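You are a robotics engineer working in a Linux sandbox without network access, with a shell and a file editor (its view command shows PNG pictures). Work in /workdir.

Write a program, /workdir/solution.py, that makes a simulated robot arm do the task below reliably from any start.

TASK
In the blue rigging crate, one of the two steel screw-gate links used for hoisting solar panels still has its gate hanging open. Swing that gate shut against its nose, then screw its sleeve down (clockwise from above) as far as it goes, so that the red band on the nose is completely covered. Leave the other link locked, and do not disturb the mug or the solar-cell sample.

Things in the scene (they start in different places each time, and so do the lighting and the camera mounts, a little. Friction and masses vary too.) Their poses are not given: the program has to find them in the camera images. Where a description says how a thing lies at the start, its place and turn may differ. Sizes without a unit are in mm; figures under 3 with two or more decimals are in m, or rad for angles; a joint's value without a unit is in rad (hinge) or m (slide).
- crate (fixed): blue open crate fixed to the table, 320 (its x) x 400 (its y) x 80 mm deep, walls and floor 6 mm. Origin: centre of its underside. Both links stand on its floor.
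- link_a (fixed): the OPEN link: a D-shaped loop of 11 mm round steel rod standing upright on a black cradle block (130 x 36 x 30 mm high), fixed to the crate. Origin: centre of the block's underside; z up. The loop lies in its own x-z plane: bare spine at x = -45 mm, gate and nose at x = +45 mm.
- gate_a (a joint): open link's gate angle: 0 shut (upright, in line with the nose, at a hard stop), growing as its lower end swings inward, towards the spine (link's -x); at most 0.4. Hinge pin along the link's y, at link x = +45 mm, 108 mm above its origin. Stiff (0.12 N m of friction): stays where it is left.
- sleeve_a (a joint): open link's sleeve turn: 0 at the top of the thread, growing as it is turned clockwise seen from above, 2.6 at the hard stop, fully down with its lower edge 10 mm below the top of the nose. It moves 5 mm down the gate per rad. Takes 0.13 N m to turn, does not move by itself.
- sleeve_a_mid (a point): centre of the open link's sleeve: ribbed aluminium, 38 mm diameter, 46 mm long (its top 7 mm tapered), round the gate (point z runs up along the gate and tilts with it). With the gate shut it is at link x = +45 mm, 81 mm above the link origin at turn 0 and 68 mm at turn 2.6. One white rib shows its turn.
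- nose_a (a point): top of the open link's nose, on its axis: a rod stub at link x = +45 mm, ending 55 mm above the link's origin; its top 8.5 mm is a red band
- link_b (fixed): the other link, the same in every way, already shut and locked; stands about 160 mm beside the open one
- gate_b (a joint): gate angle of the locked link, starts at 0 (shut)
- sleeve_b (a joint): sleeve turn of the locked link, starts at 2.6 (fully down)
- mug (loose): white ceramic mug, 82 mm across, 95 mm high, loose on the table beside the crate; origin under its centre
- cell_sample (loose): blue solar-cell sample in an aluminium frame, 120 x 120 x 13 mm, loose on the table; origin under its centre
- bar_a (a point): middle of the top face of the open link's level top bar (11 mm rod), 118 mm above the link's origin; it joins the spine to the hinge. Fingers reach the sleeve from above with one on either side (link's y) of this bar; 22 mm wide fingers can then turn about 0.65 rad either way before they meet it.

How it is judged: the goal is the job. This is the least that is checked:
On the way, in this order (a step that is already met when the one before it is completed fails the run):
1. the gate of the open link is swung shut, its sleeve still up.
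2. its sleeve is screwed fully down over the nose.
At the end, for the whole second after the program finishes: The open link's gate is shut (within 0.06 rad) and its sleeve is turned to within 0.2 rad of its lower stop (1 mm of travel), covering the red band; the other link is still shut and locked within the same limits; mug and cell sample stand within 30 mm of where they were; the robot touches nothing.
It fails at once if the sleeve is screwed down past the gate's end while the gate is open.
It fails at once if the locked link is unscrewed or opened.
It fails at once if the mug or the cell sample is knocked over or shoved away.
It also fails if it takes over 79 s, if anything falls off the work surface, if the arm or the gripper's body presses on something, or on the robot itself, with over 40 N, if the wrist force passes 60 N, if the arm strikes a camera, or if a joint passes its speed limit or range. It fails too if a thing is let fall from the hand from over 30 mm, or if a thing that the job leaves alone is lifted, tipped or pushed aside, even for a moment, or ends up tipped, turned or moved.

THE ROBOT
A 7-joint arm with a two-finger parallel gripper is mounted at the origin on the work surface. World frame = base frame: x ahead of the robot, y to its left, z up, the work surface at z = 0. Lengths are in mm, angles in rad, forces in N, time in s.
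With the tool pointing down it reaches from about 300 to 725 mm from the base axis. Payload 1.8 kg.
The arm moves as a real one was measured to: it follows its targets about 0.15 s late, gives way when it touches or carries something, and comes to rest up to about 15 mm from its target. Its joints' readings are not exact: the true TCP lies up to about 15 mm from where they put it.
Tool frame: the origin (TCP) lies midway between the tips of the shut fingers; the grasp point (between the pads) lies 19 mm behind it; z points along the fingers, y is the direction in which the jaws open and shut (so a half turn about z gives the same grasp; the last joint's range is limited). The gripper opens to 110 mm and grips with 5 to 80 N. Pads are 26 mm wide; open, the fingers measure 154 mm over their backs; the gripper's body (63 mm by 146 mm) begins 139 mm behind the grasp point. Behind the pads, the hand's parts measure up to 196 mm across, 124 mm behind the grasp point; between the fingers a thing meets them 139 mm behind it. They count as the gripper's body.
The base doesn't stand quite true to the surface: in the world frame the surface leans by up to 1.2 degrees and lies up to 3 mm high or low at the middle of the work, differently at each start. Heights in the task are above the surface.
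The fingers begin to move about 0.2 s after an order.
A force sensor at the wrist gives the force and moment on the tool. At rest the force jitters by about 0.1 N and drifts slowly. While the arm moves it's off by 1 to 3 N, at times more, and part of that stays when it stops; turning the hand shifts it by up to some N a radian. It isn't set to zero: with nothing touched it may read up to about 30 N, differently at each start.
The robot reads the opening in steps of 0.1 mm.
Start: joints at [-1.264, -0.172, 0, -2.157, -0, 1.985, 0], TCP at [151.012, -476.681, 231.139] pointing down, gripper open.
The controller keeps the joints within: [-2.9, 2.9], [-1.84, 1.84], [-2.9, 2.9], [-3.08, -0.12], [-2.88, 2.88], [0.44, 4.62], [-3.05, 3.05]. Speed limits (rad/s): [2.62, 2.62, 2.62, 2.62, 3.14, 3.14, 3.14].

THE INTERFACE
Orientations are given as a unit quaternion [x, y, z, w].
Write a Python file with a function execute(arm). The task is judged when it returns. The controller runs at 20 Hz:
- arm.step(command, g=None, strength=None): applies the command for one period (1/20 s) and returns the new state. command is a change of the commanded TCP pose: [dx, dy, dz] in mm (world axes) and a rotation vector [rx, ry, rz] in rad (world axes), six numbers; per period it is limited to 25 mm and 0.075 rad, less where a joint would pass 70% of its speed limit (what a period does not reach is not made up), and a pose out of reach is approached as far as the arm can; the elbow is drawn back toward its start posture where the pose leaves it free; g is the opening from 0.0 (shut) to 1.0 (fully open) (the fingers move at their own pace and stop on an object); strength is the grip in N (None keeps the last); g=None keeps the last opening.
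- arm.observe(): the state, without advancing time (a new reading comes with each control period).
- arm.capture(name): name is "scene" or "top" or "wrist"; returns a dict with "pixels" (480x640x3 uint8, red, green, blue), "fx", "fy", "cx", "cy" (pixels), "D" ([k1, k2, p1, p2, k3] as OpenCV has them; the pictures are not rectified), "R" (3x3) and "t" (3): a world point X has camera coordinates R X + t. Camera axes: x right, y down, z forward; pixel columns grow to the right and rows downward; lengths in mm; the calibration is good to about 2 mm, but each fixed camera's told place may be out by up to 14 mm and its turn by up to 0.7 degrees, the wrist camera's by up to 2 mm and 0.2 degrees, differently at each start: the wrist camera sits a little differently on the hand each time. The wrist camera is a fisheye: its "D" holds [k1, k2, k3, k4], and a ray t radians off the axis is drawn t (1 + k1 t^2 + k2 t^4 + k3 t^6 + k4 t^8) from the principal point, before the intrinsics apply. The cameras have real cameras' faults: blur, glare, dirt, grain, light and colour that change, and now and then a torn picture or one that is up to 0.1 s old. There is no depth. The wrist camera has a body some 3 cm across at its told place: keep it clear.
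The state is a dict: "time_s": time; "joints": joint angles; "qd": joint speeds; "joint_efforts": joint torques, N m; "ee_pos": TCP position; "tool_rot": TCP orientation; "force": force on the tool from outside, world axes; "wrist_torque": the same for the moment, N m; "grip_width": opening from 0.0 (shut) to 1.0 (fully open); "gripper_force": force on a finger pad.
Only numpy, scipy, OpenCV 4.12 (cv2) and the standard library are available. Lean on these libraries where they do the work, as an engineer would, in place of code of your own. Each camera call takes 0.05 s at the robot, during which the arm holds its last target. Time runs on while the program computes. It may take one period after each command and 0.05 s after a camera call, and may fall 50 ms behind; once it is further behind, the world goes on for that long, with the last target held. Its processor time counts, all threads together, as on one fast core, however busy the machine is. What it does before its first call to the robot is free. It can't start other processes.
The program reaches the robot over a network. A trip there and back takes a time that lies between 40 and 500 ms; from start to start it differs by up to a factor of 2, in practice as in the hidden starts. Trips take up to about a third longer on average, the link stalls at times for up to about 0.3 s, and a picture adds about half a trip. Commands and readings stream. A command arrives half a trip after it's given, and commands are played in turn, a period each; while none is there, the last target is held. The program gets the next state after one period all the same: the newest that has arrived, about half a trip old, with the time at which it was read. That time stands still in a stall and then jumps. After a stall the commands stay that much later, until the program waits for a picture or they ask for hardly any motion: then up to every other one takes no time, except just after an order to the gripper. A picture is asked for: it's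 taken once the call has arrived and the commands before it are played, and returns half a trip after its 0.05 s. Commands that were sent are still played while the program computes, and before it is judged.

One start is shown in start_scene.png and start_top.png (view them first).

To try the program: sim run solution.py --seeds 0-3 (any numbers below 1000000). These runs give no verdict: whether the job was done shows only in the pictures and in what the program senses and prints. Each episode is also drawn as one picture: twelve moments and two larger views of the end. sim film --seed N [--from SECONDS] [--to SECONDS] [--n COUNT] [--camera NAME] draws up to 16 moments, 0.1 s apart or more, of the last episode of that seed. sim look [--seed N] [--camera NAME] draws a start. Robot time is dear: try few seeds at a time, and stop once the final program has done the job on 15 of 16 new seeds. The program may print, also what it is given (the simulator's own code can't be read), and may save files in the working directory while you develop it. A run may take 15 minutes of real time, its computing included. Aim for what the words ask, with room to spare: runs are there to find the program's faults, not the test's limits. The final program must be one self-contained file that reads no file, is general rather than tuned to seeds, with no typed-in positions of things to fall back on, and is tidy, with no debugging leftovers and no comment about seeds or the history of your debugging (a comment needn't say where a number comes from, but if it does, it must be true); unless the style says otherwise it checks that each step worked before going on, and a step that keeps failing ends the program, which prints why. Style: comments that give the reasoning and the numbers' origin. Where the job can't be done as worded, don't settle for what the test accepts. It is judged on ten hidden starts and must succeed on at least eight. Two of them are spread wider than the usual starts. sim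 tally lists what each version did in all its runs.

View /workdir/start_scene.png

View /workdir/start_top.png

```bash
cd /workdir; ls -la; sim --help; sim run --help; sim look --help; sim film --help; nproc; python3 -c "import cv2,scipy,numpy;print(cv2.__version__,scipy.__version__,numpy.__version__)"
```

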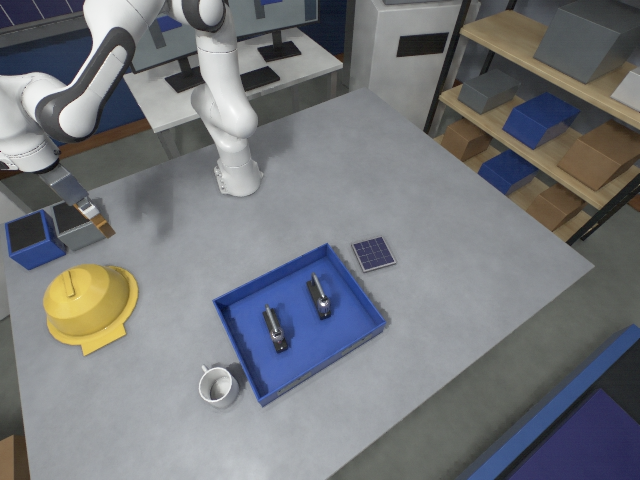

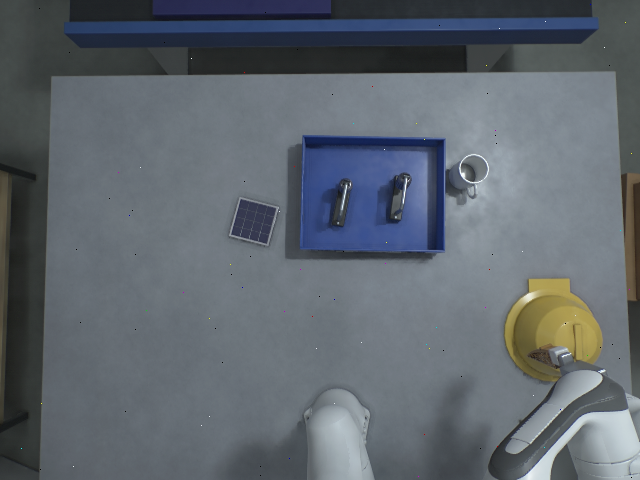

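```text
total 712
drwxr-xr-x  3 agent agent   4096 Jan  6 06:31 .
drwxr-xr-x 23 root  root    4096 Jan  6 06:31 ..
drwxr-xr-x  2 agent agent   4096 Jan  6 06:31 pics
-rw-r--r--  1 agent agent 406021 Jan  1  1970 start_scene.png
-rw-r--r--  1 agent agent 306172 Jan  1  1970 start_top.png
usage: sim [-h] {run,look,film,tally} ...

positional arguments:
  {run,look,film,tally}

options:
  -h, --help            show this help message and exit
usage: sim run [-h] [--seeds SEEDS] [--film] program

positional arguments:
  program

options:
  -h, --help     show this help message and exit
  --seeds SEEDS
  --film
usage: sim look [-h] [--seed SEED] [--camera CAMERA]

options:
  -h, --help       show this help message and exit
  --seed SEED
  --camera CAMERA
usage: sim film [-h] [--seed SEED] [--from START] [--to STOP] [--n N]
                [--camera CAMERA]

options:
  -h, --help       show this help message and exit
  --seed SEED
  --from START
  --to STOP
  --n N
  --camera CAMERA
4
4.12.0 1.16.1 2.3.5
```

```bash
cd /workdir; for s in 1 2 3; do sim look --seed $s --camera top; done; sim look --seed 0 --camera wrist; sim look --seed 0; ls pics; sim tally
```

```text
picture: /workdir/pics/look_1.png
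picture: /workdir/pics/look_2.png
picture: /workdir/pics/look_3.png
picture: /workdir/pics/look_4.png
picture: /workdir/pics/look_5.png
look_1.png
look_2.png
look_3.png
look_4.png
look_5.png
no runs yet
```

```bash
cd /workdir; python3 -c "
import cv2,numpy as np
ims=[cv2.imread(f'pics/look_{i}.png') for i in range(1,6)]
print([i.shape for i in ims])
cv2.imwrite('m.png',np.vstack([np.hstack(ims[:2]),np.hstack(ims[2:4])]))"
```

View /workdir/m.png

```text
[(480, 640, 3), (480, 640, 3), (480, 640, 3), (480, 640, 3), (480, 640, 3)]
```

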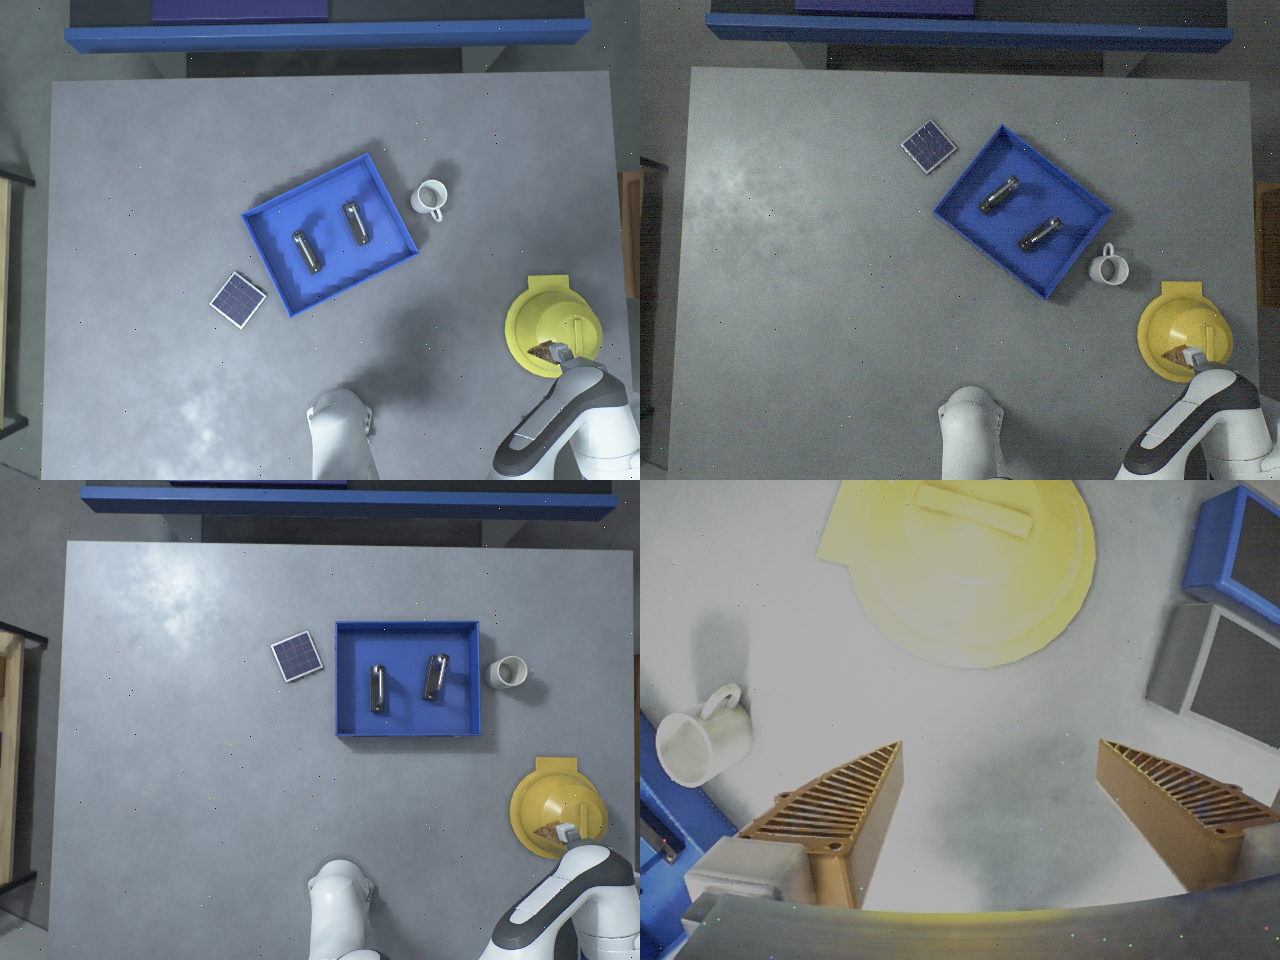

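```bash
cd /workdir; mkdir -p data; cat > probe0.py <<'E'
import numpy as np, pickle, time
from scipy.spatial.transform import Rotation as Rot
def execute(arm):
    np.set_printoptions(precision=4,suppress=True)
    s=arm.observe(); print(s)
    out={}
    for n in ['top','scene','wrist']:
        c=arm.capture(n); out[n]=c
        print(n,{k:v for k,v in c.items() if k!='pixels'}, -np.array(c['R']).T@np.array(c['t']), arm.observe()['time_s'])
    s=arm.observe()
    Rt=Rot.from_quat(s['tool_rot']).as_matrix(); print(Rt)
    R=np.array(c['R']); C=-R.T@np.array(c['t'])
    print('cam in tool',Rt.T@(C-s['ee_pos']),Rt.T@R.T)
    pickle.dump(out,open('data/p0_%d.pkl'%(int(out['top']['pixels'].sum())%100000),'wb'))
E
sim run probe0.py --seeds 0-2; ls data pics
```

```text
seed 0: ran (2.22 s)
  peaks (forces smoothed over 0.04 s; joint_speed as a share of its limit): {'wrist_N': 0.07, 'joint_speed': 0.0}
  printed:
    {'time_s': 0.0, 'joints': array([-1.264 , -0.1726,  0.0001, -2.1582, -0.    ,  1.9853,  0.    ]), 'qd': array([-0.0005, -0.0003, -0.0006, -0.0001,  0.0002,  0.0007,  0.0006]), 'joint_efforts': array([ -0.0878, -26.7188,  -0.2492,  25.3331,   0.7617,   2.7067,
             0.039 ]), 'ee_pos': array([ 150.8948, -476.2507,  230.8839]), 'tool_rot': array([ 0.8068, -0.5908, -0.0001, -0.0001]), 'force': array([  6.2747,  12.2541, -20.5381]), 'wrist_torque': array([ 0.393 , -0.0044,  0.1155]), 'gripper_force': 0.0, 'grip_width': 0.9996923076923077}
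    top {'fx': 427.635, 'fy': 427.635, 'cx': 318.22, 'cy': 239.32, 'D': array([0., 0., 0., 0., 0.]), 'R': array([[-0.013 , -0.9999, -0.0095],
           [-0.998 ,  0.0136, -0.0615],
           [ 0.0617,  0.0087, -0.9981]]), 't': array([  50.8502,  499.133 , 1212.6033])} [ 424.0432   33.481  1241.4478] 0.2083
    scene {'fx': 336.7111111111111, 'fy': 336.7111111111111, 'cx': 319.5, 'cy': 239.5, 'D': array([ 0.003 , -0.0001,  0.    ,  0.    ,  0.    ]), 'R': array([[ 0.5693,  0.822 ,  0.0131],
           [ 0.6942, -0.4721, -0.5433],
           [-0.4404,  0.3184, -0.8394]]), 't': array([-319.7531, -245.3362, 1379.9824])} [ 960.1196 -292.3692 1029.3075] 0.5417
    wrist {'fx': 419.3, 'fy': 419.0, 'cx': 319.5, 'cy': 239.5, 'D': array([-0.012,  0.   ,  0.   ,  0.   ]), 'R': array([[-0.9536, -0.3011,  0.0006],
           [-0.2939,  0.9312,  0.2156],
           [-0.0654,  0.2054, -0.9765]]), 't': array([ 25.2356, 461.0165, 564.2033])} [ 196.4932 -537.5841  451.5443] 0.8417
    [[ 0.302  -0.9533 -0.0001]
     [-0.9533 -0.302   0.0003]
     [-0.0003  0.     -1.    ]]
    cam in tool [  72.1747  -24.9605 -220.6826] [[-0.0009 -0.9766 -0.2153]
     [ 1.     -0.001   0.0004]
     [-0.0006 -0.2153  0.9766]]
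seed 1: ran (2.13 s)
  peaks (forces smoothed over 0.04 s; joint_speed as a share of its limit): {'wrist_N': 0.07, 'joint_speed': 0.0}
  printed:
    {'time_s': 0.0, 'joints': array([-1.264 , -0.1726,  0.    , -2.1582,  0.    ,  1.9854, -0.    ]), 'qd': array([-0.0008,  0.0004,  0.001 ,  0.0008,  0.0004,  0.0004,  0.0003]), 'joint_efforts': array([  0.4393, -26.909 ,   0.3682,  25.2925,   0.7965,   2.686 ,
             0.0384]), 'ee_pos': array([ 150.885 , -476.2601,  230.87  ]), 'tool_rot': array([ 0.8069, -0.5908, -0.0001, -0.0001]), 'force': array([  1.8785, -11.5438,  -5.2923]), 'wrist_torque': array([ 0.0284, -0.0163,  0.0286]), 'gripper_force': 0.0, 'grip_width': 0.9996923076923077}
    top {'fx': 427.635, 'fy': 427.635, 'cx': 318.22, 'cy': 239.32, 'D': array([0., 0., 0., 0., 0.]), 'R': array([[-0.02  , -0.9998, -0.006 ],
           [-0.9982,  0.0203, -0.056 ],
           [ 0.0561,  0.0048, -0.9984]]), 't': array([  78.0811,  485.2975, 1229.052 ])} [ 416.9907   62.269  1254.7591] 0.1917
    scene {'fx': 336.7111111111111, 'fy': 336.7111111111111, 'cx': 319.5, 'cy': 239.5, 'D': array([ 0.003 , -0.0001,  0.    ,  0.    ,  0.    ]), 'R': array([[ 0.5942,  0.8043, -0.0011],
           [ 0.6604, -0.4886, -0.5703],
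           [-0.4592,  0.3381, -0.8215]]), 't': array([-342.1297, -237.7145, 1354.4307])} [ 982.2387 -298.8933  976.6849] 0.4667
    wrist {'fx': 419.3, 'fy': 419.0, 'cx': 319.5, 'cy': 239.5, 'D': array([-0.012,  0.   ,  0.   ,  0.   ]), 'R': array([[-0.9536, -0.3011,  0.0006],
           [-0.2939,  0.9312,  0.2156],
           [-0.0654,  0.2054, -0.9765]]), 't': array([ 25.238 , 461.0129, 564.2073])} [ 196.4816 -537.5864  451.5481] 0.7417
    [[ 0.302  -0.9533 -0.0001]
     [-0.9533 -0.302   0.0003]
     [-0.0003 -0.     -1.    ]]
    cam in tool [  72.1623  -24.9498 -220.7041] [[-0.001  -0.9766 -0.2153]
     [ 1.     -0.0011  0.0004]
     [-0.0006 -0.2153  0.9766]]
seed 2: ran (2.05 s)
  peaks (forces smoothed over 0.04 s; joint_speed as a share of its limit): {'wrist_N': 0.13, 'joint_speed': 0.0}
  printed:
    {'time_s': 0.0, 'joints': array([-1.264 , -0.1726,  0.0001, -2.1582, -0.    ,  1.9854,  0.    ]), 'qd': array([ 0.0005, -0.0002,  0.0003, -0.0007,  0.0004,  0.0002, -0.0003]), 'joint_efforts': array([ -0.2151, -26.675 ,  -0.4036,  25.3418,   0.7558,   2.7119,
             0.0336]), 'ee_pos': array([ 150.9222, -476.2657,  230.8792]), 'tool_rot': array([ 0.8069, -0.5907, -0.0001, -0.0001]), 'force': array([ -0.4674,  -4.5127, -17.5884]), 'wrist_torque': array([ 0.0954, -0.2647,  0.064 ]), 'gripper_force': 0.0, 'grip_width': 0.9996923076923077}
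    top {'fx': 427.635, 'fy': 427.635, 'cx': 318.22, 'cy': 239.32, 'D': array([0., 0., 0., 0., 0.]), 'R': array([[ 0.0132, -0.9999,  0.0098],
           [-0.9971, -0.0139, -0.0748],
           [ 0.075 , -0.0088, -0.9971]]), 't': array([  38.5331,  504.636 , 1233.2953])} [ 410.198    56.4354 1267.167 ] 0.2417
    scene {'fx': 336.7111111111111, 'fy': 336.7111111111111, 'cx': 319.5, 'cy': 239.5, 'D': array([ 0.003 , -0.0001,  0.    ,  0.    ,  0.    ]), 'R': array([[ 0.5585,  0.8295,  0.0072],
           [ 0.7009, -0.4673, -0.5389],
           [-0.4436,  0.306 , -0.8423]]), 't': array([-316.4912, -272.2642, 1364.548 ])} [ 972.9479 -282.2574 1004.982 ] 0.4667
    wrist {'fx': 419.3, 'fy': 419.0, 'cx': 319.5, 'cy': 239.5, 'D': array([-0.012,  0.   ,  0.   ,  0.   ]), 'R': array([[-0.9536, -0.3011,  0.0006],
           [-0.2939,  0.9312,  0.2156],
           [-0.0655,  0.2054, -0.9765]]), 't': array([ 25.2388, 461.0116, 564.2082])} [ 196.507  -537.5748  451.5504] 0.6917
    [[ 0.302  -0.9533 -0.0001]
     [-0.9533 -0.302   0.0003]
     [-0.0003 -0.     -1.    ]]
    cam in tool [  72.1593  -24.9904 -220.6881] [[-0.0009 -0.9765 -0.2153]
     [ 1.     -0.001   0.0004]
     [-0.0006 -0.2153  0.9765]]
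3 run
data:
p0_25659.pkl
p0_52375.pkl
p0_66574.pkl

pics:
look_1.png
look_2.png
look_3.png
look_4.png
look_5.png
```

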